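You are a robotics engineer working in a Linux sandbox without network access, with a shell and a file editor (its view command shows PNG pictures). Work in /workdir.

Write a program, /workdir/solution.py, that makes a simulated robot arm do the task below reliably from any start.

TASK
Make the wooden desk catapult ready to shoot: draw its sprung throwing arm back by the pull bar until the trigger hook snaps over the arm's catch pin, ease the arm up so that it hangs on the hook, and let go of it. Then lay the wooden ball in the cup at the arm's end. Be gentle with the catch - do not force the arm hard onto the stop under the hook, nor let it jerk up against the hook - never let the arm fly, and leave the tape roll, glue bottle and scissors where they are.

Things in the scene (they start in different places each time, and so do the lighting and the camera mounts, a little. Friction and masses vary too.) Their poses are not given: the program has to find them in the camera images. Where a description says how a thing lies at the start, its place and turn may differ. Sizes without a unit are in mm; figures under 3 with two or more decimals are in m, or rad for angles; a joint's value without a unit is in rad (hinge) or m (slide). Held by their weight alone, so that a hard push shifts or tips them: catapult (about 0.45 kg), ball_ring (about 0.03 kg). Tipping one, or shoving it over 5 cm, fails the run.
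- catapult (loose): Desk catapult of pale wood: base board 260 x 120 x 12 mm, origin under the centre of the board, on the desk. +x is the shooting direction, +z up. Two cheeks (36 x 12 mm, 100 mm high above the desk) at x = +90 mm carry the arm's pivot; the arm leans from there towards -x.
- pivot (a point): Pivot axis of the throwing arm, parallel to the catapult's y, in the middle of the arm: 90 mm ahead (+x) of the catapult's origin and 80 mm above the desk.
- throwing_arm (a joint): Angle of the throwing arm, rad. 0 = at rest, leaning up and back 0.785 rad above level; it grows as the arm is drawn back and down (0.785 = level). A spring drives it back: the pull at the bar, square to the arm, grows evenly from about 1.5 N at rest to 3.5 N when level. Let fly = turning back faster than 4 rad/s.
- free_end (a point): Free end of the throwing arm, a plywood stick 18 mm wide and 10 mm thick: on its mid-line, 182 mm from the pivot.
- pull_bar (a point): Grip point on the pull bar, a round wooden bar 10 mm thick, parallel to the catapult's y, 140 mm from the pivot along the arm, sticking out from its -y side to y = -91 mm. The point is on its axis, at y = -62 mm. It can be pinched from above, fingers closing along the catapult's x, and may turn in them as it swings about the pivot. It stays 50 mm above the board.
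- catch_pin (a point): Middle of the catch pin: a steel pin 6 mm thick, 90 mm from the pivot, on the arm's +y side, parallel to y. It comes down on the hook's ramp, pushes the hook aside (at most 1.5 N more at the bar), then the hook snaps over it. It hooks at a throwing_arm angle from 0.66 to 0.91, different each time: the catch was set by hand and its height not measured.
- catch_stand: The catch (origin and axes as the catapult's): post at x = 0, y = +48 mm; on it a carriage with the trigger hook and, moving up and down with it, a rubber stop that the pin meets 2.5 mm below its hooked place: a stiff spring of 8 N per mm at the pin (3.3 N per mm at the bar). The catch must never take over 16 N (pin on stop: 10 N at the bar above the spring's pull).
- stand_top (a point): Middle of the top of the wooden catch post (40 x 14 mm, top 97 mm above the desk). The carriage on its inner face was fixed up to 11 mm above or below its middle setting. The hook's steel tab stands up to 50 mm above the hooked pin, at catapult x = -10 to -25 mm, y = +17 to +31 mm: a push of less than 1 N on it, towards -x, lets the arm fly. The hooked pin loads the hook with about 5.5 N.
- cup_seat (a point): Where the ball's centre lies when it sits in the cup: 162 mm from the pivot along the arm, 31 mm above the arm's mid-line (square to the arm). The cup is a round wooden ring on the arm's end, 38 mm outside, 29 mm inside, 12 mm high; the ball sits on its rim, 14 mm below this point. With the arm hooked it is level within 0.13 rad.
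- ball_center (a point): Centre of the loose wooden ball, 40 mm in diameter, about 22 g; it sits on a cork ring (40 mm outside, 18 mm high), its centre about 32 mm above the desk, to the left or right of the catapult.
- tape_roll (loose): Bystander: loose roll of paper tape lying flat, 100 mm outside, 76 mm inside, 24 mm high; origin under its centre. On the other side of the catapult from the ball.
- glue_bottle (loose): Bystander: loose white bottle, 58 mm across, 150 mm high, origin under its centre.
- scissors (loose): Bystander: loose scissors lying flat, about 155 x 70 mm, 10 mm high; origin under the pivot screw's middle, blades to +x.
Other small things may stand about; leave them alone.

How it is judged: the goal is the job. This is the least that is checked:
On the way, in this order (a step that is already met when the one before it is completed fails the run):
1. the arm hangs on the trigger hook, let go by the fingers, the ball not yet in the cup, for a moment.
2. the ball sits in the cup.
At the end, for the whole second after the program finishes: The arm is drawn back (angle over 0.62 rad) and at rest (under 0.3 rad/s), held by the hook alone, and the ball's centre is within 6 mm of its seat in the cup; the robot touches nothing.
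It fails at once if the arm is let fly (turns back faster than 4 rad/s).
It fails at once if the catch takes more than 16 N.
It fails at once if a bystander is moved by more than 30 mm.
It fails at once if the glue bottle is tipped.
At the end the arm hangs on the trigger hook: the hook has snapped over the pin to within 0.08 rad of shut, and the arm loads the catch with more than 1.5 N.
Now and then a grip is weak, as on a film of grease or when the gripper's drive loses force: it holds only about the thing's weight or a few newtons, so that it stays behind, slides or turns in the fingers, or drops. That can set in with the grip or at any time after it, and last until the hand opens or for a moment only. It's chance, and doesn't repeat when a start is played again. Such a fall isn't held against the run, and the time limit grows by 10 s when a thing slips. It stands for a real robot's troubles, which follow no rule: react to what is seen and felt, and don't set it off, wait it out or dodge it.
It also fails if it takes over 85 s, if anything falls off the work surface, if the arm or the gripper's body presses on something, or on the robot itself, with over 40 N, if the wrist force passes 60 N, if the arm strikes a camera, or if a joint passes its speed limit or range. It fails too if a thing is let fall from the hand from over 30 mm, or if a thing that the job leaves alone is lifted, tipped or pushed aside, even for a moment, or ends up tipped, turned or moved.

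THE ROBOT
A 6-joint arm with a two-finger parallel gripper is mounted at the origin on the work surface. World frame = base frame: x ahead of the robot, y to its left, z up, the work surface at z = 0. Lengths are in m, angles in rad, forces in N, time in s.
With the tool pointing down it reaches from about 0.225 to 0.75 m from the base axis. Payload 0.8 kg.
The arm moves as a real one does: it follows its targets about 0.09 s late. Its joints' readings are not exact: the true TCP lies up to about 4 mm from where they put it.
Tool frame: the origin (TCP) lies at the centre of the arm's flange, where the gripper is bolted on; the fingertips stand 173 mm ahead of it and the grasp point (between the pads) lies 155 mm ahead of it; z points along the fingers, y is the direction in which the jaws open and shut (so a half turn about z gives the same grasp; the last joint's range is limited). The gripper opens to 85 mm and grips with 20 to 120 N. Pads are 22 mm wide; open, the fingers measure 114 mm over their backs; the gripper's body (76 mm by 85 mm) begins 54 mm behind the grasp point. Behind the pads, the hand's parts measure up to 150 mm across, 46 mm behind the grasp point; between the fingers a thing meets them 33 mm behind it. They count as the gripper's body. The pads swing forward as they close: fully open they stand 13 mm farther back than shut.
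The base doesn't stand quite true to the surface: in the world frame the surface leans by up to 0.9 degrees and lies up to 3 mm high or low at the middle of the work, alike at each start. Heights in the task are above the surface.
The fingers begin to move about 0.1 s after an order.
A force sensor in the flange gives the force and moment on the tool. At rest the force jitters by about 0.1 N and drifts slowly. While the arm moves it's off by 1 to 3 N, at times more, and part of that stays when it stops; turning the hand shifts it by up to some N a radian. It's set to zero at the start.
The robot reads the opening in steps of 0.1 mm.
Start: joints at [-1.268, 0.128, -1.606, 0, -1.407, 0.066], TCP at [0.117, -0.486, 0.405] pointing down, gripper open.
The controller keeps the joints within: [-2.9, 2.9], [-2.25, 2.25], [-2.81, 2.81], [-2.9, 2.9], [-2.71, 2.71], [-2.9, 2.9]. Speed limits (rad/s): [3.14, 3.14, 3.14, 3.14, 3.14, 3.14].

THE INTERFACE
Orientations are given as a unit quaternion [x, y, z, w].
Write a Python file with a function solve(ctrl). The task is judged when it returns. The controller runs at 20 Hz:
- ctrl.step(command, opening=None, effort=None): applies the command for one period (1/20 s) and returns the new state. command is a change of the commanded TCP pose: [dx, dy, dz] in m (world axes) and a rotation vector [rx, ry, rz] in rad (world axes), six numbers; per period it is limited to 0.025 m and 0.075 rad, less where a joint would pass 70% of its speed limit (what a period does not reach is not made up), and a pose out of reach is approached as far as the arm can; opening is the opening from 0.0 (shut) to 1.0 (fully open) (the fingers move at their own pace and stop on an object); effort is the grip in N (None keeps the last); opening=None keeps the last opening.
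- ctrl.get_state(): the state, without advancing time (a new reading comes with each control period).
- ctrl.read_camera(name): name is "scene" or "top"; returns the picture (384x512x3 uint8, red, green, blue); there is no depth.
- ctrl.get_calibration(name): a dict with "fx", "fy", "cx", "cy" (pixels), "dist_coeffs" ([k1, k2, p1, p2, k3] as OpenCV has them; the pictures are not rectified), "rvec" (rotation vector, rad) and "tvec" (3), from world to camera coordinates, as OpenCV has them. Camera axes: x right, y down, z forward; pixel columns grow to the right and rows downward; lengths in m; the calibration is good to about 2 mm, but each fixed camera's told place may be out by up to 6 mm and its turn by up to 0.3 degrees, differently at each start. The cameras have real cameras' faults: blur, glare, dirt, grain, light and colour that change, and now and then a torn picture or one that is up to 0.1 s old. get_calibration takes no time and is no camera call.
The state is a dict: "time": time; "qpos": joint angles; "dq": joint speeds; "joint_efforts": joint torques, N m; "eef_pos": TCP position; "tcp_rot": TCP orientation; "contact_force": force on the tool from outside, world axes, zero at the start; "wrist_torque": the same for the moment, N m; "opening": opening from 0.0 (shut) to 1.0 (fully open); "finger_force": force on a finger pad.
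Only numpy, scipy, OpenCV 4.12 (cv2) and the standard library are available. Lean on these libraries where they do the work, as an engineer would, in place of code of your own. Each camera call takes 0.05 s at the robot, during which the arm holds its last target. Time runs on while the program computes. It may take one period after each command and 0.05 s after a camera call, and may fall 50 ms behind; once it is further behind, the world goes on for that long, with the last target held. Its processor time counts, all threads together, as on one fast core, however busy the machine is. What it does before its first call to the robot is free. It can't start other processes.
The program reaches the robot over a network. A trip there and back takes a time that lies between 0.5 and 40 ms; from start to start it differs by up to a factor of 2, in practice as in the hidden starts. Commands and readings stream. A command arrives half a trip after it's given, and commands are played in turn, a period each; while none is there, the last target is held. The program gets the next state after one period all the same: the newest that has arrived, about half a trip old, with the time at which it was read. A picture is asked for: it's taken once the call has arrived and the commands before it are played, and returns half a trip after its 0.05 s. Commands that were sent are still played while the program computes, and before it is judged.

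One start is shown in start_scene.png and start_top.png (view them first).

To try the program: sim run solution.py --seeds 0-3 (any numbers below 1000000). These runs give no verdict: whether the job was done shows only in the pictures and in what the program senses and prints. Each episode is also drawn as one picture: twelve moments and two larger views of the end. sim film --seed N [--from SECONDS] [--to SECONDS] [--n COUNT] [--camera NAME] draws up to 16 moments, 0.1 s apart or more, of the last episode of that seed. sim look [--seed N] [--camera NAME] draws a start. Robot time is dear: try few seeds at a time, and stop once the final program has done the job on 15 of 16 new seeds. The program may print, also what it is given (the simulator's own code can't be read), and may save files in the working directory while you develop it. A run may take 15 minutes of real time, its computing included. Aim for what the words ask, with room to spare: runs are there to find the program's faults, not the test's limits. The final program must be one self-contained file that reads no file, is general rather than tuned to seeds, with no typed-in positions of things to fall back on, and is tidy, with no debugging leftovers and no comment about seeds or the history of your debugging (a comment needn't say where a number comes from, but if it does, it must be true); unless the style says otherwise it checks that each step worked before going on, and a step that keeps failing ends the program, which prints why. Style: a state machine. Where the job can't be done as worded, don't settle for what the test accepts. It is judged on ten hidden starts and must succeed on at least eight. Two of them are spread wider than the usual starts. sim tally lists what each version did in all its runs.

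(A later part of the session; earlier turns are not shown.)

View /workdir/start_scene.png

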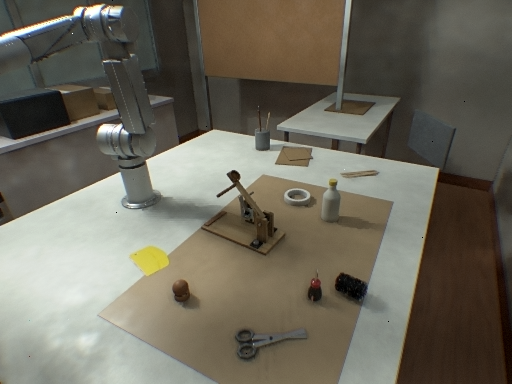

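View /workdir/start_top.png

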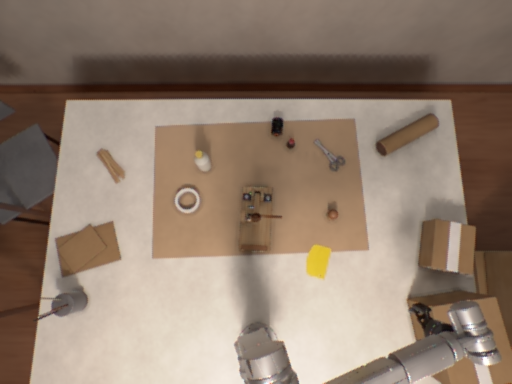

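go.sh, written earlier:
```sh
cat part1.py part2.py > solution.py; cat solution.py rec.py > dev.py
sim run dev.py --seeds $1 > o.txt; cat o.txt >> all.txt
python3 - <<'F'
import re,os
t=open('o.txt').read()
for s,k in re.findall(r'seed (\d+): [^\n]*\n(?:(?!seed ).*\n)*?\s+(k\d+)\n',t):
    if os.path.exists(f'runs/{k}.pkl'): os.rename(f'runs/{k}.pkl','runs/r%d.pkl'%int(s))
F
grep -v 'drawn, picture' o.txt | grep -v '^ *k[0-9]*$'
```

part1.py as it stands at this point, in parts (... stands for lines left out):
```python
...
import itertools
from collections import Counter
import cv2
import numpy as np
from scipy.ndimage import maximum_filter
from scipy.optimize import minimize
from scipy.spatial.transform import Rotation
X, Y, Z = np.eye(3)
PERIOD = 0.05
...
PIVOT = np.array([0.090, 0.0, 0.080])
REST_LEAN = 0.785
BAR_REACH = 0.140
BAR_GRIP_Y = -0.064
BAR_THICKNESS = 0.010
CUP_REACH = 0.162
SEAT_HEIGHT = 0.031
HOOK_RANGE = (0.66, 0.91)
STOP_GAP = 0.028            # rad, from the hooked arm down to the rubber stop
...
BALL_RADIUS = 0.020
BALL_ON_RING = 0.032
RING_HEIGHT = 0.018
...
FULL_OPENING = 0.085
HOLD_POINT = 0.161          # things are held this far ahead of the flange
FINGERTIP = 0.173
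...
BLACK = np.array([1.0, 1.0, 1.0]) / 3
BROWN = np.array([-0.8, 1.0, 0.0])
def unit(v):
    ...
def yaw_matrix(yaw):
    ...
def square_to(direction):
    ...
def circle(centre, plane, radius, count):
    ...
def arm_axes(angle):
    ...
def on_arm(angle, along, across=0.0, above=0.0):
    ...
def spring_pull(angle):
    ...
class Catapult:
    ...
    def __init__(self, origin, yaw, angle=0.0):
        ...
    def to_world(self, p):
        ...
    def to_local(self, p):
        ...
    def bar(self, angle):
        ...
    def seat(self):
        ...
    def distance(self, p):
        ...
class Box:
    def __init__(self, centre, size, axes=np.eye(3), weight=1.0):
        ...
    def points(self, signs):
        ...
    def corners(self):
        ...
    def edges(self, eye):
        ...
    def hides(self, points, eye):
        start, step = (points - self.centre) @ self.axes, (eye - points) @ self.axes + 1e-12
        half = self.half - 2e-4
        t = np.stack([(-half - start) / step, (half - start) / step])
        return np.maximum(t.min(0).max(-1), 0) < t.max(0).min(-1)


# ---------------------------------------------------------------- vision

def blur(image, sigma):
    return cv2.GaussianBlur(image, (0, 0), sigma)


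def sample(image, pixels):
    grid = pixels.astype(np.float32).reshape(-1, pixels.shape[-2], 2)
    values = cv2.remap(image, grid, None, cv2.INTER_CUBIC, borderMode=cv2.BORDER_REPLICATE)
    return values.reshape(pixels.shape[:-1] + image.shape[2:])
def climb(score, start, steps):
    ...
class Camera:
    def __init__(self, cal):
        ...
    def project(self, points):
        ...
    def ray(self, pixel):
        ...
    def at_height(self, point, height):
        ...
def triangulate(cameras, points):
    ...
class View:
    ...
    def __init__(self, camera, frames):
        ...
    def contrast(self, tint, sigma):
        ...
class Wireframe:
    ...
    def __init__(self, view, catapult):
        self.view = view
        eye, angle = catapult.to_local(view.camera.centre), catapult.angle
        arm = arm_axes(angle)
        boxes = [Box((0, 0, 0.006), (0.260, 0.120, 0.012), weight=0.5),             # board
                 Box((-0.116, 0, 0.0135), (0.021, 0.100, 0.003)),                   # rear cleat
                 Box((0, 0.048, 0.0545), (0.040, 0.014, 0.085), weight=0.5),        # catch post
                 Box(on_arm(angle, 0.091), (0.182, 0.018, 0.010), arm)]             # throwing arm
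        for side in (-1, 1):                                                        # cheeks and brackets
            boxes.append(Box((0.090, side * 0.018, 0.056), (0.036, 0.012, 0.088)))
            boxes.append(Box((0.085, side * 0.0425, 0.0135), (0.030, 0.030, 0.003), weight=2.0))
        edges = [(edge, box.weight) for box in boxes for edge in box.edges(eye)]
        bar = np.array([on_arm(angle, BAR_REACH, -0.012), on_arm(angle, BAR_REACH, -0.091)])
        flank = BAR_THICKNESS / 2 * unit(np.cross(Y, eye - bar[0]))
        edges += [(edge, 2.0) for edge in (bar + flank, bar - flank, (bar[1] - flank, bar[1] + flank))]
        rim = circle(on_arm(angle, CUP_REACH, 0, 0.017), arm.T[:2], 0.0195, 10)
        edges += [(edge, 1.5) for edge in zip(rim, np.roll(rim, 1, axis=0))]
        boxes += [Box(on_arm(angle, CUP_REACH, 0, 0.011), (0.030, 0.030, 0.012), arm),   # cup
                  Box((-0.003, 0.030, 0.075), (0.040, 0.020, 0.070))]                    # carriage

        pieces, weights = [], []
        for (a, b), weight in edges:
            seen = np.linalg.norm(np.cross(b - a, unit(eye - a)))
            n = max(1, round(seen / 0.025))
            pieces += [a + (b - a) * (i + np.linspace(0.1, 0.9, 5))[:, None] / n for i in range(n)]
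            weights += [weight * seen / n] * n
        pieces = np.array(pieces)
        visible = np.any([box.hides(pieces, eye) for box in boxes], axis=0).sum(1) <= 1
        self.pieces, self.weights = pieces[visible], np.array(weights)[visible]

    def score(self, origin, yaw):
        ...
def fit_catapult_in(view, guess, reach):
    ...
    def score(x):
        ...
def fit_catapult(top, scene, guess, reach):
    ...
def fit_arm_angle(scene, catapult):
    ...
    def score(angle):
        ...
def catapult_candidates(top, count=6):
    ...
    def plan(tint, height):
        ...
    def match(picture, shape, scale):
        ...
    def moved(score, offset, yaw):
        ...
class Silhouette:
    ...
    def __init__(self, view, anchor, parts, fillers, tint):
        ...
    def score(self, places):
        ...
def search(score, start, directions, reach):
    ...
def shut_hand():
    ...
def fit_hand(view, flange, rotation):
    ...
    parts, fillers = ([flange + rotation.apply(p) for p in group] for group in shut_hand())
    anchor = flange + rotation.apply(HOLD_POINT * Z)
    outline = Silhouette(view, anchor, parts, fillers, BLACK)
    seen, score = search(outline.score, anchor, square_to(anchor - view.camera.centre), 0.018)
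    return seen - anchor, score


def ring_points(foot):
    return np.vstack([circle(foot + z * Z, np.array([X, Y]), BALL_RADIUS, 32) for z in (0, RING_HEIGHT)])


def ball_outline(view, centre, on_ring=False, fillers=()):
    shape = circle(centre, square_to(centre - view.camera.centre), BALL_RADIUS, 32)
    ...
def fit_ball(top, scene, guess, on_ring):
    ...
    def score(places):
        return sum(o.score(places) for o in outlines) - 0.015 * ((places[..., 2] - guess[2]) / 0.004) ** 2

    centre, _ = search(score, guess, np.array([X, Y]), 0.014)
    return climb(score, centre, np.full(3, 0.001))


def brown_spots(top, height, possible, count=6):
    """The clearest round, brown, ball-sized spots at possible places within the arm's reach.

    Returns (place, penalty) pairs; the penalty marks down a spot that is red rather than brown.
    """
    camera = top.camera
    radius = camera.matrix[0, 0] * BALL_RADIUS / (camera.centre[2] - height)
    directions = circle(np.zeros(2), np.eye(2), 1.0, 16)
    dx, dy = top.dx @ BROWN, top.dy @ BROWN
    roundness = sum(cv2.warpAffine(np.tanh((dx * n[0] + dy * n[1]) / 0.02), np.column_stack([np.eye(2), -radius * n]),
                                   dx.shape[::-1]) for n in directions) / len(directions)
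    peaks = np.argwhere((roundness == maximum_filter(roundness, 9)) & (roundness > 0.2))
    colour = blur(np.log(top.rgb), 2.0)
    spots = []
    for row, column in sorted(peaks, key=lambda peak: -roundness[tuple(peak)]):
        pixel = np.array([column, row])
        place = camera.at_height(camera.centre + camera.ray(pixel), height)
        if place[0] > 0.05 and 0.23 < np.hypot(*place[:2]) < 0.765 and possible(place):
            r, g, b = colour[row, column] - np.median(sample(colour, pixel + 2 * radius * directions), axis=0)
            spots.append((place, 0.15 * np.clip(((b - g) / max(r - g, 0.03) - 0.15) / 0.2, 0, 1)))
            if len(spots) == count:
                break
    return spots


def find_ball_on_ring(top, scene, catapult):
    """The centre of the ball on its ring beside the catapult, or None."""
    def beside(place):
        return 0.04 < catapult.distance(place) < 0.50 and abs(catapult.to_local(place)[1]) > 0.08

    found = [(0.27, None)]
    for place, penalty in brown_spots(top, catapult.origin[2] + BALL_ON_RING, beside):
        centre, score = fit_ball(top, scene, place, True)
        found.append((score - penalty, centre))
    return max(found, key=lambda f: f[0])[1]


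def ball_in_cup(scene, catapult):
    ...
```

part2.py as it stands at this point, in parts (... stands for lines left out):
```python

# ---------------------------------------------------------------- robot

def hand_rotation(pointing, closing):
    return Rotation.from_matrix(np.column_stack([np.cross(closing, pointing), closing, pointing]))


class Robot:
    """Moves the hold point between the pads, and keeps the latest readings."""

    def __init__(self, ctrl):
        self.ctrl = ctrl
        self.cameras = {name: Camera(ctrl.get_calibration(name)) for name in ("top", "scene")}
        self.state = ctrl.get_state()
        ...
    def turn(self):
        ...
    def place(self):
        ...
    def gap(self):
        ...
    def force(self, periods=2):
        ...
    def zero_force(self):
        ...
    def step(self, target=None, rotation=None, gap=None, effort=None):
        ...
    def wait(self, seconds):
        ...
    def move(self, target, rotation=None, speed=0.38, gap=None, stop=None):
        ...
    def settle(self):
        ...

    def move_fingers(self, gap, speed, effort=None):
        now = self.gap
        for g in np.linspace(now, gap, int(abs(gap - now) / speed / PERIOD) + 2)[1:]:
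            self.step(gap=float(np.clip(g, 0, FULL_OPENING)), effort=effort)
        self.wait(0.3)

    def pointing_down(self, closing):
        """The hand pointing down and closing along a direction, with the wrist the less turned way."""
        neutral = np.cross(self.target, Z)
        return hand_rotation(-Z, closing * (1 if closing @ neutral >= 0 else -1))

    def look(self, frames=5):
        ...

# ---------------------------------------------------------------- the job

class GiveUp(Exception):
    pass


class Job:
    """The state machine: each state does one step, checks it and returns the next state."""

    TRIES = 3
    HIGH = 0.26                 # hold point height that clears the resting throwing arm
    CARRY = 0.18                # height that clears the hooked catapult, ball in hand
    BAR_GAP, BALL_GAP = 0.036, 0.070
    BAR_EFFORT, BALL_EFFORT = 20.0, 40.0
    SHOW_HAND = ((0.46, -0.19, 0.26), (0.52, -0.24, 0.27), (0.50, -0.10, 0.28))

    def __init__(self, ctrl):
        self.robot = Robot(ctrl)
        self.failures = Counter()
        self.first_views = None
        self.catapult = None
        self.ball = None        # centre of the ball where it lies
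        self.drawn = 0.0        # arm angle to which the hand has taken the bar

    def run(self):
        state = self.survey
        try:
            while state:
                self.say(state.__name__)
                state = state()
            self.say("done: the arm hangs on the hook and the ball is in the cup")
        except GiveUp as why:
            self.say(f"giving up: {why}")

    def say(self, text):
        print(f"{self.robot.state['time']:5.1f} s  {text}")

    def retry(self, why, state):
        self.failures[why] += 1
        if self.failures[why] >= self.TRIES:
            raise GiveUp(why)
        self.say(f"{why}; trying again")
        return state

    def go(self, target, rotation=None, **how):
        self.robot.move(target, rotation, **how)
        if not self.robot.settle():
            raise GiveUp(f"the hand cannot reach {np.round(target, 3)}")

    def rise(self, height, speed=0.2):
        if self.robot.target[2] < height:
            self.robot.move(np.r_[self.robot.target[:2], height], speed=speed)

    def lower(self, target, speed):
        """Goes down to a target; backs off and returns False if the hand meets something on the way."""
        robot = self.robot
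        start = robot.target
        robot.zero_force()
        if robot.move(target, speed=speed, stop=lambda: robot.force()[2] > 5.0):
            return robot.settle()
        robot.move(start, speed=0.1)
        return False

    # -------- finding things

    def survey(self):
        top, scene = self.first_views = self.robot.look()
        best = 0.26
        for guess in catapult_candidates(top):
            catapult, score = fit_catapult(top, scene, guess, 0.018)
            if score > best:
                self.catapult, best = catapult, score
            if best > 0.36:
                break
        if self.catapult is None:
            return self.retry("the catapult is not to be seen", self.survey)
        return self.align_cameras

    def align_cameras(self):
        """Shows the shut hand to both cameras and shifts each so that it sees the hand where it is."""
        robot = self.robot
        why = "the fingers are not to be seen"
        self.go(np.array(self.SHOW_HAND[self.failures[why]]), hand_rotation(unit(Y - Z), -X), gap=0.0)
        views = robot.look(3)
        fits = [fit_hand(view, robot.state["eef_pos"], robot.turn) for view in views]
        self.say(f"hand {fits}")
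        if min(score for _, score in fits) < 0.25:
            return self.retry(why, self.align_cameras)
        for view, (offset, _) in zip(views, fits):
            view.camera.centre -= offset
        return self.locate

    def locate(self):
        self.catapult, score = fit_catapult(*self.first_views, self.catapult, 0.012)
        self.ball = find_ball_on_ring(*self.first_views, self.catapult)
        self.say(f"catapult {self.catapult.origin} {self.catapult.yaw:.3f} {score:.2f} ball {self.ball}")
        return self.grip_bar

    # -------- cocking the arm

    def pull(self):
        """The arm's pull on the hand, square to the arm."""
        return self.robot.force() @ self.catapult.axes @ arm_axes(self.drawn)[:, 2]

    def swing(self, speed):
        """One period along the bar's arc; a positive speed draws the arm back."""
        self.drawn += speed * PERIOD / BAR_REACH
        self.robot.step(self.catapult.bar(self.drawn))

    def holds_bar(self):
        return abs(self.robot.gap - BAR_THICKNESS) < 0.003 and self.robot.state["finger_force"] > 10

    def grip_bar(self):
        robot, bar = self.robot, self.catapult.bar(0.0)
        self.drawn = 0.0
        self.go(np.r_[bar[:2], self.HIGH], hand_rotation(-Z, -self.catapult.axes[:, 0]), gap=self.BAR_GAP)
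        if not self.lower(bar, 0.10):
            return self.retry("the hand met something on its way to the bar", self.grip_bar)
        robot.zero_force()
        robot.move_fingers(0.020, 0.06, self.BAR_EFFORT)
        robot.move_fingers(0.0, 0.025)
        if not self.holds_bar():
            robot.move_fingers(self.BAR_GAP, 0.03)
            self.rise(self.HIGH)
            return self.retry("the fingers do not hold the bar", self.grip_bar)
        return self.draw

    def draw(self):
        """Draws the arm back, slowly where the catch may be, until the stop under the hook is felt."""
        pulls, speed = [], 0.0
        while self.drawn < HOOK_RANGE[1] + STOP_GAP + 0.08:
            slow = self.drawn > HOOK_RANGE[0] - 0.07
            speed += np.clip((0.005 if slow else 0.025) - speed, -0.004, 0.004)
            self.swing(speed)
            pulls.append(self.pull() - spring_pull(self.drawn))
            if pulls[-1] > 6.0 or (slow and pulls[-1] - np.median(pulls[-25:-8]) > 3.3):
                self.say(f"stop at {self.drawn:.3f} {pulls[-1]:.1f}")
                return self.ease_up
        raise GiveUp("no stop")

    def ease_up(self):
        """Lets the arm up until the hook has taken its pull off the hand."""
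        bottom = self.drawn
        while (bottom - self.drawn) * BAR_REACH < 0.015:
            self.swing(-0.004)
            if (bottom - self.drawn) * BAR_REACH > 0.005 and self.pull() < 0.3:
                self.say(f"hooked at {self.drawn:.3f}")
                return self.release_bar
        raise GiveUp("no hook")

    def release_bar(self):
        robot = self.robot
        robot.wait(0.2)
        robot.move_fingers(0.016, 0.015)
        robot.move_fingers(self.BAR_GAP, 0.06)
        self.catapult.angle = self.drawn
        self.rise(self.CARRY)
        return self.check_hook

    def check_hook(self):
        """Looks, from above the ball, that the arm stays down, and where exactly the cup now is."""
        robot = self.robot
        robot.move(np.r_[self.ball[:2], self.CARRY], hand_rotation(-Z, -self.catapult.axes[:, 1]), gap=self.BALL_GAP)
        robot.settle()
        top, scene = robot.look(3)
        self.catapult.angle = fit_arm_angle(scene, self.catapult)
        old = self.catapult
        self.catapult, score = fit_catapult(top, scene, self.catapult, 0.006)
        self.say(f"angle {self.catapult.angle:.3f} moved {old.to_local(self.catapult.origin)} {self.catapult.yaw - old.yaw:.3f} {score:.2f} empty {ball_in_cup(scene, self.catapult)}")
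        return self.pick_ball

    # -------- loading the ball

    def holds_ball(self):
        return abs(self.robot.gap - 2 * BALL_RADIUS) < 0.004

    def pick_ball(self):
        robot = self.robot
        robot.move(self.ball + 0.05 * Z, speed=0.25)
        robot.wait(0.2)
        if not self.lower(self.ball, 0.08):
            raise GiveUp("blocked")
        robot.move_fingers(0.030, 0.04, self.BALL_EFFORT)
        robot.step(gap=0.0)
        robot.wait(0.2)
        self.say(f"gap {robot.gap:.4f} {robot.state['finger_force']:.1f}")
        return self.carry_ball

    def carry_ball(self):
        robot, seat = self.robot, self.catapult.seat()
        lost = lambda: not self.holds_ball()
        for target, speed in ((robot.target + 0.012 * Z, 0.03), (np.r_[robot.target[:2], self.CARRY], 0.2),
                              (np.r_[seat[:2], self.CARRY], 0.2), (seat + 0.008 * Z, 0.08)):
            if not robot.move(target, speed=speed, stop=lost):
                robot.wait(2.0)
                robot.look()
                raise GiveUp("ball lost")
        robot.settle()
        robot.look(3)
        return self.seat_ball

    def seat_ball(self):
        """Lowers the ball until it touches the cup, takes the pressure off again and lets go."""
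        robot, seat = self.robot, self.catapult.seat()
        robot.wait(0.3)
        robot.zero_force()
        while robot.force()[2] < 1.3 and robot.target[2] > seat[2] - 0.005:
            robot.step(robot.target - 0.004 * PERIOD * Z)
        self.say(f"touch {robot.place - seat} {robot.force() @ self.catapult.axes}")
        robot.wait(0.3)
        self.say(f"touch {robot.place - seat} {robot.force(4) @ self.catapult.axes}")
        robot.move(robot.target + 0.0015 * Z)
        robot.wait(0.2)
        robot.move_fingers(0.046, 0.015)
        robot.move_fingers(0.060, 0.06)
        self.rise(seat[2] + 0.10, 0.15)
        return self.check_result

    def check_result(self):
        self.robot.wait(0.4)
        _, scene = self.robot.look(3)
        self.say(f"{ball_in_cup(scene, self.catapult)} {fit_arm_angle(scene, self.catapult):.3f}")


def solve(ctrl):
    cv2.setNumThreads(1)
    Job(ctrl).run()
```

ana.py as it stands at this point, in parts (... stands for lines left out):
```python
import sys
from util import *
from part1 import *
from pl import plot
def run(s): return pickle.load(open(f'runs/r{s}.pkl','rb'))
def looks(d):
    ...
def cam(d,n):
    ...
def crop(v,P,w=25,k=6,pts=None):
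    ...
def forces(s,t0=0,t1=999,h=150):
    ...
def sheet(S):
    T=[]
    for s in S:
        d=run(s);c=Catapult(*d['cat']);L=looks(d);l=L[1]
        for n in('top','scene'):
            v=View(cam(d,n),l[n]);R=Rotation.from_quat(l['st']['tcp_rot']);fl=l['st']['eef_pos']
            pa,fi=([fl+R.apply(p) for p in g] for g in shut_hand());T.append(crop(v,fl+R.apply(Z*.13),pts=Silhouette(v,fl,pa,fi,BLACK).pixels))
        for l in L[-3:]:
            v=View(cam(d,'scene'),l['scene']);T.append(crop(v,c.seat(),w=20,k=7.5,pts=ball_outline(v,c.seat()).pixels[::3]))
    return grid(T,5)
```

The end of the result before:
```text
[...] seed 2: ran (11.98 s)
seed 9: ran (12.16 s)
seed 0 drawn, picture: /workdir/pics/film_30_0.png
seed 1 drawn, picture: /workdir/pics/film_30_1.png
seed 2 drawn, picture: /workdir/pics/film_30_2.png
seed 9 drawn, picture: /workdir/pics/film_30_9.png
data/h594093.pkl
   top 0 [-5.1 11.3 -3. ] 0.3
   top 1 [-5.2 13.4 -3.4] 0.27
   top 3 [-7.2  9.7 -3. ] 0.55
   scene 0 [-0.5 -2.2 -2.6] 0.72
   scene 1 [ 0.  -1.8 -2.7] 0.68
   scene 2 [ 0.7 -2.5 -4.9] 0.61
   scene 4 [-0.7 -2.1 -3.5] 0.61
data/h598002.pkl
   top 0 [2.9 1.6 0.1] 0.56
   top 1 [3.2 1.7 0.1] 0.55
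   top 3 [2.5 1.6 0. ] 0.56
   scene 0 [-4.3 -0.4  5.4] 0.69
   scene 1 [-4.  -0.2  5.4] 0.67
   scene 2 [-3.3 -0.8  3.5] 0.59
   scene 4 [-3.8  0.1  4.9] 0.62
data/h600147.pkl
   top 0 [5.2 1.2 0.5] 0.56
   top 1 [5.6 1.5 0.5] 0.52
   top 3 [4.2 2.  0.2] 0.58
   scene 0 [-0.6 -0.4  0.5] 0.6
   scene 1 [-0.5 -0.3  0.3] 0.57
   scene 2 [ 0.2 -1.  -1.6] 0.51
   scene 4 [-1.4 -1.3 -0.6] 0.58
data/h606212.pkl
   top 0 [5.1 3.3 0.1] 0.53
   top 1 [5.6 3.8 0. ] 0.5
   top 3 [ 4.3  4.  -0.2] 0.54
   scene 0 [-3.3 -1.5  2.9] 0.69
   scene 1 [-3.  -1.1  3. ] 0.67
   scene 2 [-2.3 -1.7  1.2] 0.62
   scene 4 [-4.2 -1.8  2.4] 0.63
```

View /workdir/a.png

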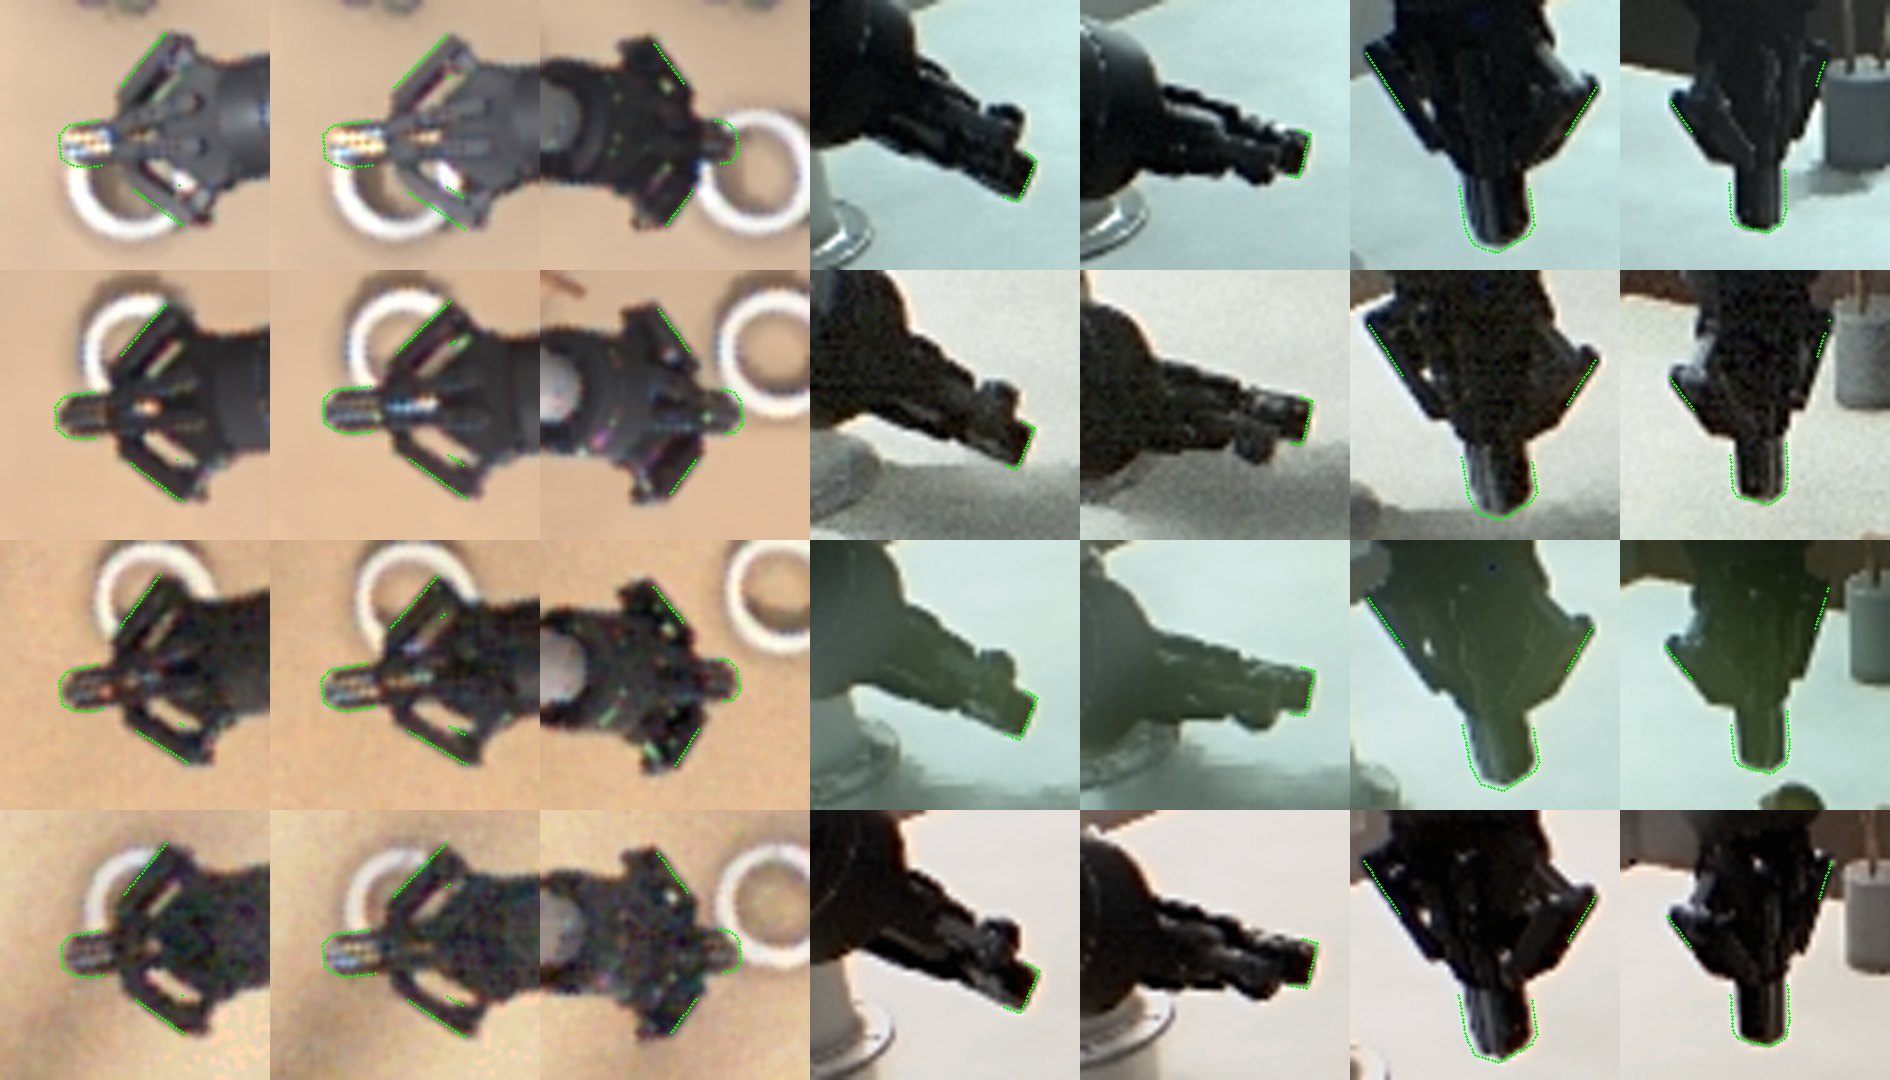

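```bash
cd /workdir; python3 - <<'E'
s=open('part1.py').read()
# shared solids
a=s.index('        boxes = [Box((0, 0, 0.006)');b=s.index('        edges = [(edge, box.weight)')
s=s[:a]+"        boxes = catapult_solids(angle)\n"+s[b:]
s=s.replace("for box in boxes for edge in box.edges(eye)]","for box in boxes if box.weight for edge in box.edges(eye)]")
a=s.index('        boxes += [Box(on_arm(angle, CUP_REACH, 0, 0.011)');b=s.index('\n        pieces, weights = [], []')
s=s[:a]+s[b:]
s=s.replace('''        eye, angle = catapult.to_local(view.camera.centre), catapult.angle
        arm = arm_axes(angle)
''','''        eye, angle = catapult.to_local(view.camera.centre), catapult.angle
''').replace("0.017), arm.T[:2], 0.0195, 10)","0.017), arm_axes(angle).T[:2], 0.0195, 10)")
s=s.replace('''

# ---------------------------------------------------------------- vision
''','''
    def distance(self, points):
        return np.linalg.norm(np.maximum(np.abs((points - self.centre) @ self.axes) - self.half, 0), axis=-1)


def catapult_solids(angle):
    """The catapult as boxes. The weight says how much a box's edges count in a picture."""
    arm = arm_axes(angle)
    boxes = [Box((0, 0, 0.006), (0.260, 0.120, 0.012), weight=0.5),                         # board
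             Box((-0.116, 0, 0.0135), (0.021, 0.100, 0.003)),                               # rear cleat
             Box((0, 0.048, 0.0545), (0.040, 0.014, 0.085), weight=0.5),                    # catch post
             Box((-0.003, 0.030, 0.075), (0.040, 0.020, 0.070), weight=0.0),                # carriage
             Box(on_arm(angle, 0.091), (0.182, 0.018, 0.010), arm),                         # throwing arm
             Box(on_arm(angle, CUP_REACH, 0, 0.011), (0.030, 0.030, 0.012), arm, 0.0)]      # cup
    for side in (-1, 1):
        boxes.append(Box((0.090, side * 0.018, 0.056), (0.036, 0.012, 0.088)))              # cheek
        boxes.append(Box((0.085, side * 0.0425, 0.0135), (0.030, 0.030, 0.003), weight=2.0))  # bracket
    return boxes


# ---------------------------------------------------------------- vision
''')
a=s.index('def ring_points');b=s.index('def brown_spots')
s=s[:a]+'''def ball_points(view, centre):
    return circle(centre, square_to(centre - view.camera.centre), BALL_RADIUS, 32)


def ring_points(view, centre):
    return np.vstack([circle(centre + side * RING_HEIGHT / 2 * Z, np.array([X, Y]), BALL_RADIUS, 32) for side in (-1, 1)])


def ball_on_ring_points(view, centre):
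    return np.vstack([ball_points(view, centre), ring_points(view, centre + (RING_HEIGHT / 2 - BALL_ON_RING) * Z)])


def fit_brown_thing(views, shape, spot, height):
    """Fits a shape in both views, at about the given height under a spot seen from above: centre, score."""
    guess = views[0].camera.at_height(spot, height)
    outlines = [Silhouette(view, guess, [shape(view, guess)], [], BROWN) for view in views]

    def score(places):
        return sum(o.score(places) for o in outlines) - 0.015 * ((places[..., 2] - height) / 0.004) ** 2

    centre, _ = search(score, guess, np.array([X, Y]), 0.012)
    return climb(score, centre, np.full(3, 0.001))


'''+s[b:]
a=s.index('def find_ball_on_ring')
s=s[:a]+'''def find_ball_on_ring(views, catapult):
    """The centre of the ball on its ring beside the catapult, or None."""
    def beside(place):
        return 0.04 < catapult.distance(place) < 0.50 and abs(catapult.to_local(place)[1]) > 0.08

    height = catapult.origin[2] + BALL_ON_RING
    found = [(0.28, None)]
    for spot, penalty in brown_spots(views[0], height, beside):
        centre, score = fit_brown_thing(views, ball_on_ring_points, spot, height)
        found.append((score - penalty, centre))
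    return max(found, key=lambda f: f[0])[1]


def find_ball_anywhere(views, catapult):
    """The centre of the ball on its ring, on the desk or on the catapult's board, or None."""
    desk, cup = catapult.origin[2], catapult.to_world(on_arm(catapult.angle, CUP_REACH, 0, 0.017))
    cup_spot = views[0].camera.at_height(cup, desk + BALL_RADIUS)
    found = [(0.28, None)]
    for spot, penalty in brown_spots(views[0], desk + BALL_RADIUS, lambda p: np.linalg.norm(p - cup_spot) > 0.015, 8):
        if catapult.distance(spot) > 0:
            centre, score = max(fit_brown_thing(views, ball_points, spot, desk + BALL_RADIUS),
                                fit_brown_thing(views, ball_on_ring_points, spot, desk + BALL_ON_RING),
                                key=lambda fit: fit[1])
            if fit_brown_thing(views, ring_points, spot, desk + RING_HEIGHT / 2)[1] > score:
                continue
        else:
            centre, score = fit_brown_thing(views, ball_points, spot, desk + 0.012 + BALL_RADIUS)
        found.append((score - penalty, centre))
    return max(found, key=lambda f: f[0])[1]


def cup_fullness(scene, catapult):
    """How clearly the scene view shows the outline of a ball above the cup."""
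    seat = catapult.seat()
    rim = circle(on_arm(catapult.angle, CUP_REACH, 0, 0.017), arm_axes(catapult.angle).T[:2], 0.022, 16)
    cup = catapult.to_world(np.vstack([rim + 0.005 * Z, rim - 0.020 * Z]))
    outline = Silhouette(scene, seat, [ball_points(scene, seat)], [cup], BROWN + BLACK / 2)
    shifts = np.array(list(itertools.product(np.linspace(-0.004, 0.004, 9), repeat=2)))
    return outline.score(seat + shifts @ square_to(seat - scene.camera.centre)).max()


def closing_direction(top, catapult, ball, gap):
    """A way to close the hand on the ball that clears the catapult and has the barest desk under it."""
    arm = arm_axes(catapult.angle)
    solids = catapult_solids(catapult.angle) + [
        Box(on_arm(catapult.angle, BAR_REACH, -0.050), (0.010, 0.082, 0.010), arm),         # pull bar
        Box((-0.018, 0.024, 0.110), (0.035, 0.034, 0.080))]                                 # hook, with a margin

    def grid(*axes):
        return np.stack(np.meshgrid(*axes), -1).reshape(-1, 3)

    fingers = grid([-0.011, 0, 0.011], np.outer([-1, 1], gap / 2 + np.array([0, 0.007, 0.015])).ravel(), [-0.010])
    knuckles = grid([-0.020, 0, 0.020], np.linspace(-0.075, 0.075, 11), [0.040])
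    body = circle(0.060 * Z, np.array([X, Y]), 0.043, 16)
    hand = np.vstack([part + lift * Z for part in (fingers, knuckles, body) for lift in np.arange(0, 0.12, 0.01)])
    clutter = np.linalg.norm(np.dstack([top.dx, top.dy]), axis=2)
    best, choice = np.inf, None
    for turn in np.radians(np.arange(-90, 90, 15)):
        axes = yaw_matrix(catapult.yaw + turn)
        if min(box.distance(catapult.to_local(ball + hand @ axes.T)).min() for box in solids) > 0.004:
            below = np.vstack([fingers, fingers, knuckles[np.abs(knuckles[:, 1]) > 0.04] * (1, 1, 0)]) @ axes.T
            cost = sample(clutter, top.camera.project(ball + below)).mean() + 0.01 * abs(turn)
            if cost < best:
                best, choice = cost, axes[:, 1]
    return choice
'''
open('part1.py','w').write(s)

s=open('part2.py').read()
a=s.index('class Job:')
s=s[:a]+'''class Job:
    """The state machine: each state does one step, checks it and returns the next state."""

    TRIES = 4
    HIGH = 0.26                 # hold point height that clears the resting throwing arm
    CARRY = 0.18                # height that clears the hooked catapult, ball in hand
    BAR_GAP, BALL_GAP = 0.036, 0.066
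    BAR_EFFORT, BALL_EFFORT = 20.0, 40.0
    # Where the hand is shown to the cameras and where it points; further poses get round glare and dirt.
    SHOWINGS = (((0.46, -0.19, 0.26), Y - Z), ((0.46, -0.19, 0.26), -Y - Z),
                ((0.52, -0.08, 0.28), Y - Z), ((0.52, -0.08, 0.28), -Y - Z))

    def __init__(self, ctrl):
        self.robot = Robot(ctrl)
        self.failures = Counter()
        self.views = None       # the last views with the hand out of the way
        self.hand_fits = {}     # per camera: the best (offset, score) so far
        self.catapult = None
        self.ball = None        # centre of the ball where it lies
        self.closing = None     # direction in which to close on the ball
        self.drawn = 0.0        # arm angle to which the hand has taken the bar
        self.empty_cup = 0.0    # cup_fullness of the empty cup

    def run(self):
        state = self.survey
        try:
            while state:
                self.say(state.__name__)
                state = state()
            self.say("done: the arm hangs on the hook and the ball is in the cup")
        except GiveUp as why:
            self.say(f"giving up: {why}")

    def say(self, text):
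        print(f"{self.robot.state['time']:5.1f} s  {text}")

    def retry(self, why, state):
        self.failures[why] += 1
        if self.failures[why] >= self.TRIES:
            raise GiveUp(why)
        self.say(f"{why}; trying again")
        return state

    # -------- moves shared by the states

    def go(self, target, rotation=None, **how):
        self.robot.move(target, rotation, **how)
        if not self.robot.settle():
            raise GiveUp(f"the hand cannot reach {np.round(target, 3)}")

    def rise(self, height, speed=0.2):
        if self.robot.target[2] < height:
            self.robot.move(np.r_[self.robot.target[:2], height], speed=speed)

    def lower(self, target, speed):
        """Goes down to a target; backs off and returns False if the hand meets something on the way."""
        robot = self.robot
        start = robot.target
        robot.zero_force()
        if robot.move(target, speed=speed, stop=lambda: robot.force()[2] > 5.0):
            return robot.settle()
        robot.move(start, speed=0.1)
        return False

    def stand_aside(self):
        """Takes the hand out of both cameras' way and has a new look."""
        self.rise(self.CARRY)
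        side = 1 if self.robot.target[1] > 0 else -1
        self.go(np.array([0.20, side * 0.30, self.HIGH]), hand_rotation(-Z, -Y))
        self.views = self.robot.look(3)

    # -------- finding things

    def survey(self):
        self.views = self.robot.look()
        best = 0.26
        for guess in catapult_candidates(self.views[0]):
            catapult, score = fit_catapult(*self.views, guess, 0.021)
            if score > best:
                self.catapult, best = catapult, score
            if best > 0.36:
                break
        if self.catapult is None:
            return self.retry("the catapult is not to be seen", self.survey)
        return self.align_cameras

    def align_cameras(self):
        """Shows the shut hand to both cameras and shifts each so that it sees the hand where it is."""
        robot, why = self.robot, "the fingers are not clearly seen"
        place, pointing = self.SHOWINGS[self.failures[why]]
        self.go(np.array(place), hand_rotation(unit(pointing), -X), gap=0.0)
        for name, view in zip(robot.cameras, robot.look(3)):
            fit = fit_hand(view, robot.state["eef_pos"], robot.turn)
            self.hand_fits[name] = max(self.hand_fits.get(name, fit), fit, key=lambda f: f[1])
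        self.say(f"hand {[(o, round(float(s), 2)) for o, s in self.hand_fits.values()]}")
        if min(score for _, score in self.hand_fits.values()) < 0.38 - 0.07 * self.failures[why]:
            return self.retry(why, self.align_cameras)
        for name, (offset, _) in self.hand_fits.items():
            robot.cameras[name].centre -= offset
        return self.locate

    def locate(self):
        """Places the catapult and the ball with the aligned cameras."""
        self.catapult, score = fit_catapult(*self.views, self.catapult, 0.015)
        if score < 0.26 or abs(self.catapult.origin[2]) > 0.012:
            self.stand_aside()
            return self.retry("the cameras do not agree on the catapult", self.locate)
        self.ball, self.closing = find_ball_on_ring(self.views, self.catapult), self.catapult.axes[:, 1]
        self.say(f"catapult {self.catapult.origin} {self.catapult.yaw:.3f} {score:.2f} ball {self.ball}")
        return self.grip_bar

    # -------- cocking the arm

    def pull(self):
        """The arm's pull on the hand, square to the arm."""
        return self.robot.force() @ self.catapult.axes @ arm_axes(self.drawn)[:, 2]

    def swing(self, speed):
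        """One period along the bar's arc; a positive speed draws the arm back."""
        self.drawn += speed * PERIOD / BAR_REACH
        self.robot.step(self.catapult.bar(self.drawn))

    def holds_bar(self):
        return abs(self.robot.gap - BAR_THICKNESS) < 0.003 and self.robot.state["finger_force"] > self.BAR_EFFORT / 2

    def grip_bar(self):
        robot, bar = self.robot, self.catapult.bar(0.0)
        self.drawn = 0.0
        above = np.r_[bar[:2], self.HIGH]
        self.go(above, pointing_down(self.catapult.axes[:, 0], -X), gap=self.BAR_GAP)
        if not self.lower(bar, 0.10):
            self.stand_aside()
            return self.retry("the hand met something on its way to the bar", self.locate)
        robot.zero_force()
        robot.move_fingers(0.022, 0.06, self.BAR_EFFORT)
        robot.move_fingers(0.0, 0.025)
        if not self.holds_bar():
            robot.move_fingers(self.BAR_GAP, 0.03)
            self.rise(self.HIGH)
            self.stand_aside()
            return self.retry("the fingers do not hold the bar", self.locate)
        return self.draw

    def draw(self):
        """Draws the arm back, slowly where the catch may be, until the stop under the hook is felt."""
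        extra, speed = [], 0.0      # pull beyond the spring's
        while self.holds_bar() and self.drawn < HOOK_RANGE[1] + STOP_GAP + 0.08:
            near_catch = self.drawn > HOOK_RANGE[0] - 0.07
            speed += np.clip((0.005 if near_catch else 0.025) - speed, -0.004, 0.004)
            self.swing(speed)
            extra.append(self.pull() - spring_pull(self.drawn))
            if near_catch and (extra[-1] > 6.0 or extra[-1] - np.median(extra[-25:-8]) > 3.3):
                self.say(f"stop at {self.drawn:.3f} {extra[-1]:.1f}")
                return self.ease_up
            if extra[-1] > 6.0:
                break
        return self.let_back

    def ease_up(self):
        """Lets the arm up from the stop until the hook has taken its pull off the hand."""
        bottom = self.drawn
        while (risen := (bottom - self.drawn) * BAR_REACH) < 0.014:
            if risen > 0.005 and self.pull() < 0.3:
                self.say(f"hooked at {self.drawn:.3f}")
                return self.release_bar
            self.swing(-0.004 if risen < 0.005 else -0.003)
        return self.let_back

    def let_back(self):
        """Leads the arm back until it is at rest or the hook holds it after all."""
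        while self.drawn > 0 and self.pull() > -1.5:
            self.swing(-0.006 if self.drawn > HOOK_RANGE[0] - 0.03 else -0.025)
        return self.release_bar

    def release_bar(self):
        robot = self.robot
        robot.wait(0.2)
        robot.move_fingers(0.016, 0.015)
        robot.move_fingers(self.BAR_GAP, 0.06)
        self.catapult.angle = max(self.drawn, 0.0)
        self.rise(self.CARRY if self.drawn > 0.6 else self.HIGH)
        return self.check_hook

    def check_hook(self):
        """Looks that the arm stays down, and where exactly the cup now is."""
        robot, catapult = self.robot, self.catapult
        if self.ball is None or self.drawn < 0.6:
            self.stand_aside()
            top, scene = self.views
        else:
            above = np.r_[self.ball[:2], self.CARRY]
            self.go(above, pointing_down(self.closing, -Y), gap=self.BALL_GAP)
            top, scene = robot.look(3)
        catapult.angle = fit_arm_angle(scene, catapult)
        if catapult.angle < HOOK_RANGE[0] - 0.04:
            catapult.angle = 0.0
            self.rise(self.HIGH)
            return self.retry("the arm does not hang on the hook", self.locate)
        self.say(f"angle {catapult.angle:.3f}")
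        catapult.angle = np.mean([catapult.angle, np.clip(self.drawn, catapult.angle - 0.03, catapult.angle + 0.03)])
        refit, score = fit_catapult(top, scene, catapult, 0.006)
        self.say(f"moved {catapult.to_local(refit.origin)} {refit.yaw - catapult.yaw:.3f} {score:.2f}")
        if score > 0.26 and abs(refit.origin[2] - catapult.origin[2]) < 0.004:
            self.catapult = refit
        self.empty_cup = cup_fullness(scene, self.catapult)
        return self.find_ball if self.ball is None else self.pick_ball

    # -------- loading the ball

    def holds_ball(self):
        return abs(self.robot.gap - 2 * BALL_RADIUS) < 0.005

    def cup_is_full(self, scene):
        fullness = cup_fullness(scene, self.catapult)
        self.say(f"cup {self.empty_cup:.2f} {fullness:.2f}")
        return fullness > max(0.15, self.empty_cup + 0.06)

    def find_ball(self):
        """Looks for the ball all over the desk, twice, to know that it has stopped rolling."""
        self.stand_aside()
        if self.cup_is_full(self.views[1]):
            return self.check_result
        before = find_ball_anywhere(self.views, self.catapult)
        self.robot.wait(0.3)
        self.views = self.robot.look(3)
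        self.ball = find_ball_anywhere(self.views, self.catapult)
        self.say(f"ball {before} {self.ball}")
        if before is None or self.ball is None or np.linalg.norm(self.ball - before) > 0.003:
            return self.retry("the ball is not seen lying still within reach", self.find_ball)
        self.closing = closing_direction(self.views[0], self.catapult, self.ball, self.BALL_GAP)
        if self.closing is None:
            raise GiveUp("the ball lies where the hand cannot get at it without touching the catapult")
        return self.pick_ball

    def pick_ball(self):
        robot = self.robot
        above = np.r_[self.ball[:2], self.CARRY]
        if np.linalg.norm(robot.target - above) > 0.001:
            self.go(above, pointing_down(self.closing, -Y), gap=self.BALL_GAP)
        robot.move(self.ball + 0.05 * Z, speed=0.25)
        robot.wait(0.3)
        if not self.lower(self.ball, 0.08):
            return self.retry("the hand met something on its way to the ball", self.find_ball)
        robot.move_fingers(0.030, 0.04, self.BALL_EFFORT)
        robot.move_fingers(0.0, 0.3)
        if not self.holds_ball():
            robot.move_fingers(self.BALL_GAP, 0.06)
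            return self.retry("the fingers missed the ball", self.find_ball)
        if robot.state["finger_force"] < self.BALL_EFFORT / 2:
            robot.move_fingers(self.BALL_GAP, 0.06)
            return self.retry("the grip on the ball is weak", self.pick_ball)
        return self.carry_ball

    def carry_ball(self):
        robot, seat = self.robot, self.catapult.seat()
        path = ((robot.target + 0.012 * Z, None, 0.03),
                (np.r_[robot.target[:2], self.CARRY], None, 0.2),
                (np.r_[seat[:2], self.CARRY], pointing_down(self.catapult.axes[:, 1], -Y), 0.2),
                (seat + 0.014 * Z, None, 0.08))
        for target, rotation, speed in path:
            if not robot.move(target, rotation, speed, stop=lambda: not self.holds_ball()):
                return self.lost_ball
        robot.settle()
        return self.seat_ball

    def lost_ball(self):
        self.robot.move_fingers(self.BALL_GAP, 0.2)
        return self.retry("the ball slipped from the fingers", self.find_ball)

    def touch_cup(self, floor):
        """Lowers the ball until it touches and takes the pressure off again; returns the force felt."""
        robot = self.robot
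        robot.zero_force()
        while robot.force()[2] < 1.2 and robot.target[2] > floor and self.holds_ball():
            robot.step(robot.target - 0.004 * PERIOD * Z)
        robot.wait(0.3)
        felt = robot.force(5)
        self.say(f"touch {(robot.place - self.catapult.seat()) @ self.catapult.axes} {felt @ self.catapult.axes}")
        robot.move(robot.target + 0.0015 * Z)
        return felt

    def seat_ball(self):
        """Feels the ball into the cup, going the way the rim pushes it, and lets go."""
        robot, seat = self.robot, self.catapult.seat()
        for nudges_left in (3, 2, 1, 0):
            felt = self.touch_cup(seat[2] - 0.005)
            if not self.holds_ball():
                return self.lost_ball
            sideways = felt * (1, 1, 0)
            if not nudges_left or felt[2] < 1.0 or np.linalg.norm(sideways) < 0.3 * felt[2]:
                break
            robot.move(robot.target + 0.0015 * unit(sideways))
            robot.wait(0.3)
        robot.wait(0.2)
        robot.move_fingers(0.046, 0.015)
        robot.move_fingers(0.060, 0.06)
        self.rise(seat[2] + 0.10, 0.15)
        return self.check_result

    def check_result(self):
        self.robot.wait(0.4)
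        _, scene = self.robot.look(3)
        if fit_arm_angle(scene, self.catapult) < HOOK_RANGE[0] - 0.04:
            raise GiveUp("the arm has come off the hook")
        if not self.cup_is_full(scene):
            return self.retry("the ball is not in the cup", self.find_ball)
        return None


def solve(ctrl):
    cv2.setNumThreads(1)
    Job(ctrl).run()
'''
a=s.index('    def pointing_down');b=s.index('    def look')
s=s[:a]+s[b:]
s=s.replace('''class Robot:''','''def pointing_down(closing, near):
    """The hand pointing down and closing along a direction; of the two such grasps, the one nearer near."""
    return hand_rotation(-Z, closing if closing @ near >= 0 else -closing)


class Robot:''')
open('part2.py','w').write(s)
s=open('ana.py').read()
s=s.replace("pts=ball_outline(v,c.seat()).pixels[::3]","pts=v.camera.project(ball_points(v,c.seat()))").replace("L[-3:]","L[-2:]").replace("grid(T,5)","grid(T,8)").replace("w=25,k=6","w=25,k=4").replace("k=7.5","k=5")
open('ana.py','w').write(s)
E
python3 - <<'E'
from ana import *
import time
for s in range(4):
    d=run(s);c=Catapult(*d['cat']);L=looks(d)
    V=lambda l:[View(cam(d,n),l[n]) for n in('top','scene')]
    t=time.time();b=find_ball_anywhere(V(L[0]),Catapult(c.origin,c.yaw,0.));t=time.time()-t
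    print([round(cup_fullness(V(l)[1],c),2) for l in (L[2],L[-1])],b,d['ball'],t,closing_direction(V(L[0])[0],c,b,.066)@c.axes,find_ball_anywhere(V(L[-1]),c))
E
```

```text
[np.float64(0.0), np.float64(0.35)] [0.57579592 0.34843113 0.03387689] [0.57567661 0.3488339  0.0330829 ] 1.4046382904052734 [-0.5        0.8660254  0.       ] [ 0.48811716 -0.02108025  0.03196124]
[np.float64(0.01), np.float64(0.51)] [0.48984598 0.22905394 0.03401702] [0.48984141 0.22911454 0.03415902] 1.1833462715148926 [-0.70710678  0.70710678  0.        ] None
[np.float64(0.04), np.float64(0.51)] [0.51273238 0.26176527 0.03542199] [0.51277476 0.26169133 0.0349792 ] 1.369546890258789 [0. 1. 0.] None
[np.float64(0.16), np.float64(0.43)] [ 0.53821653 -0.35711263  0.0370423 ] [ 0.53789661 -0.35687995  0.03652459] 1.5773985385894775 [0. 1. 0.] [ 0.54394854 -0.35779357  0.0200078 ]
```

```bash
cd /workdir; sed -i 's/+ 0.01 \* abs(turn)/+ 0.03 * abs(turn)/' part1.py; bash go.sh 20-27 | grep -vE ' s  [a-z_]+$|printed'
```

```text
seed 20: ran (46.9 s, 1.23 s of it while the program computed)
  peaks (forces smoothed over 0.04 s; joint_speed as a share of its limit): {'wrist_N': 9.01, 'joint_speed': 0.32}
      3.6 s  hand [(array([-0.0007, -0.0042,  0.0008]), 0.58), (array([-0.001 , -0.0023, -0.0016]), 0.66)]
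      3.6 s  catapult [ 0.5136 -0.0192  0.0004] -0.070 0.50 ball [0.5071 0.3485 0.0306]
     20.4 s  stop at 0.889 4.3
     22.7 s  hooked at 0.831
     27.5 s  angle 0.825
     27.5 s  moved [-0.0007  0.0007  0.0011] -0.006 0.51
     41.4 s  touch [0.0002 0.     0.0039] [-0.2436  0.0164  3.0552]
     44.9 s  cup 0.07 0.50
     44.9 s  done: the arm hangs on the hook and the ball is in the cup
seed 21: ran (54.88 s, 0.92 s of it while the program computed)
  peaks (forces smoothed over 0.04 s; joint_speed as a share of its limit): {'wrist_N': 8.34, 'joint_speed': 0.54}
      3.5 s  hand [(array([ 0.0029,  0.0049, -0.0007]), 0.61), (array([-0.0036, -0.0008,  0.0039]), 0.66)]
      3.5 s  catapult [0.5589 0.0414 0.0011] -0.286 0.38 ball [ 0.5518 -0.3407  0.0344]
     18.7 s  stop at 0.828 3.6
     20.9 s  hooked at 0.772
     25.6 s  angle 0.770
     25.6 s  moved [-0.0015  0.0002  0.0011] -0.006 0.34
     31.0 s  the grip on the ball is weak; trying again
     45.6 s  touch [ 0.0001 -0.      0.0024] [-0.0655 -1.6964  2.1512]
     47.6 s  touch [ 0.     -0.0013  0.0017] [-1.382   1.1199  3.3264]
     49.3 s  touch [-0.001  -0.0007  0.0019] [ 0.2689 -0.523   2.5418]
     52.8 s  cup 0.04 0.47
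     52.8 s  done: the arm hangs on the hook and the ball is in the cup
seed 22: ran (42.8 s, 1.07 s of it while the program computed)
  peaks (forces smoothed over 0.04 s; joint_speed as a share of its limit): {'wrist_N': 8.87, 'joint_speed': 0.45}
      3.4 s  hand [(array([-0.0039, -0.0029, -0.    ]), 0.54), (array([-0.0014, -0.0007,  0.0011]), 0.6)]
      3.4 s  catapult [ 0.5737 -0.0465  0.0023] 0.030 0.38 ball [ 0.5626 -0.2426  0.036 ]
     19.6 s  stop at 0.873 3.9
     21.9 s  hooked at 0.815
     26.7 s  angle 0.810
     26.7 s  moved [-0.0019 -0.0001  0.001 ] 0.001 0.38
     37.4 s  touch [-0.     -0.      0.0104] [0.0755 0.1146 1.1794]
     40.8 s  cup 0.04 0.41
     40.8 s  done: the arm hangs on the hook and the ball is in the cup
seed 23: ran (49.18 s, 1.21 s of it while the program computed)
  peaks (forces smoothed over 0.04 s; joint_speed as a share of its limit): {'wrist_N': 8.26, 'joint_speed': 0.54}
      3.4 s  hand [(array([-0.0026, -0.0042,  0.0005]), 0.59), (array([-0.0011, -0.0007,  0.0007]), 0.74)]
      3.4 s  catapult [0.6295 0.0691 0.0016] -0.206 0.45 ball [ 0.5165 -0.3015  0.0358]
     19.0 s  stop at 0.823 3.4
     21.3 s  hooked at 0.766
     26.0 s  angle 0.765
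     26.0 s  moved [-0.0006 -0.0004  0.001 ] -0.001 0.44
     39.5 s  touch [0.0001 0.0007 0.0051] [-0.5763  0.3683  2.2349]
     41.6 s  touch [-0.0012  0.0016  0.0039] [-1.1603  0.5867  2.9835]
     43.7 s  touch [-0.0023  0.0022  0.0026] [ 0.0988 -0.2428  2.462 ]
     47.2 s  cup 0.04 0.31
     47.2 s  done: the arm hangs on the hook and the ball is in the cup
seed 24: ran (52.11 s, 1.36 s of it while the program computed)
  peaks (forces smoothed over 0.04 s; joint_speed as a share of its limit): {'wrist_N': 8.61, 'joint_speed': 0.51}
      3.5 s  hand [(array([-0.0056,  0.0084, -0.0025]), 0.6), (array([ 0.0002, -0.0017, -0.0027]), 0.71)]
      3.5 s  catapult [ 0.6082 -0.0005  0.0021] -0.012 0.43 ball [ 0.468  -0.2807  0.0366]
     19.1 s  stop at 0.850 4.2
     21.4 s  hooked at 0.791
     26.1 s  angle 0.790
     26.1 s  moved [-0.0023  0.0013  0.0002] 0.001 0.40
     38.6 s  touch [ 0.0001 -0.      0.0055] [0.067  0.3965 1.2381]
     42.6 s  touch [ 0.0002  0.0014 -0.0033] [ 0.203  -0.7062  1.0184]
     44.6 s  touch [ 0.0009  0.0001 -0.0038] [-0.3877  1.5152  3.3397]
     46.5 s  touch [ 0.0006  0.0013 -0.0042] [-0.6256 -0.7691  2.8051]
     50.0 s  cup 0.13 0.38
     50.0 s  done: the arm hangs on the hook and the ball is in the cup
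seed 25: ran (50.72 s, 1.66 s of it while the program computed)
  peaks (forces smoothed over 0.04 s; joint_speed as a share of its limit): {'wrist_N': 8.83, 'joint_speed': 0.5}
      3.7 s  hand [(array([-0.0053,  0.0022, -0.0011]), 0.47), (array([-0.0014, -0.004 , -0.0033]), 0.67)]
      3.7 s  catapult [ 0.5069 -0.0344  0.0023] -0.028 0.46 ball [ 0.4296 -0.2944  0.0362]
     23.2 s  stop at 0.987 2.6
     25.3 s  hooked at 0.934
     30.1 s  angle 0.925
     30.1 s  moved [-0.001   0.0014  0.0006] -0.010 0.43
     43.2 s  touch [0.0001 0.0001 0.0049] [-0.8175  0.5388  2.6953]
     45.1 s  touch [-0.0008  0.0007  0.0048] [ 0.5531 -0.5145  2.5422]
     48.5 s  cup 0.06 0.59
     48.5 s  done: the arm hangs on the hook and the ball is in the cup
seed 26: ran (45.41 s, 1.13 s of it while the program computed)
  peaks (forces smoothed over 0.04 s; joint_speed as a share of its limit): {'wrist_N': 8.37, 'joint_speed': 0.48}
      3.3 s  hand [(array([-0.0091,  0.0021, -0.0015]), 0.6), (array([ 0.0013,  0.0007, -0.001 ]), 0.74)]
      3.3 s  catapult [ 0.5679 -0.0456  0.0037] 0.058 0.46 ball [ 0.4852 -0.277   0.0367]
     17.0 s  stop at 0.780 3.9
     19.0 s  hooked at 0.728
     23.6 s  angle 0.725
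     23.6 s  moved [-0.0009  0.0005  0.001 ] -0.005 0.45
     36.1 s  touch [0.0002 0.0001 0.0035] [-0.3481  0.6175  2.0201]
     38.1 s  touch [-0.0004  0.0012  0.0024] [ 0.841  -0.4371  2.0178]
     39.8 s  touch [0.001  0.0006 0.0029] [-0.3536  0.2585  2.2334]
     43.3 s  cup 0.13 0.53
     43.3 s  done: the arm hangs on the hook and the ball is in the cup
seed 27: ran (43.88 s, 1.76 s of it while the program computed)
  peaks (forces smoothed over 0.04 s; joint_speed as a share of its limit): {'wrist_N': 8.13, 'joint_speed': 0.46}
      3.4 s  hand [(array([ 0.0037, -0.0023,  0.001 ]), 0.58), (array([ 0.0019,  0.0002, -0.0026]), 0.7)]
      3.4 s  catapult [ 0.5802 -0.0405  0.0021] -0.096 0.43 ball [ 0.5881 -0.272   0.0356]
     16.4 s  stop at 0.750 3.4
     18.5 s  hooked at 0.695
     23.1 s  angle 0.695
     23.1 s  moved [-0.0016 -0.0006  0.0027] -0.002 0.42
     36.3 s  touch [0.0003 0.0001 0.0021] [1.0657 1.4599 2.7233]
     38.4 s  touch [0.0011 0.0012 0.0011] [-1.0033 -0.2417  3.6802]
     41.9 s  cup -0.01 0.36
     41.9 s  done: the arm hangs on the hook and the ball is in the cup
8 run
```

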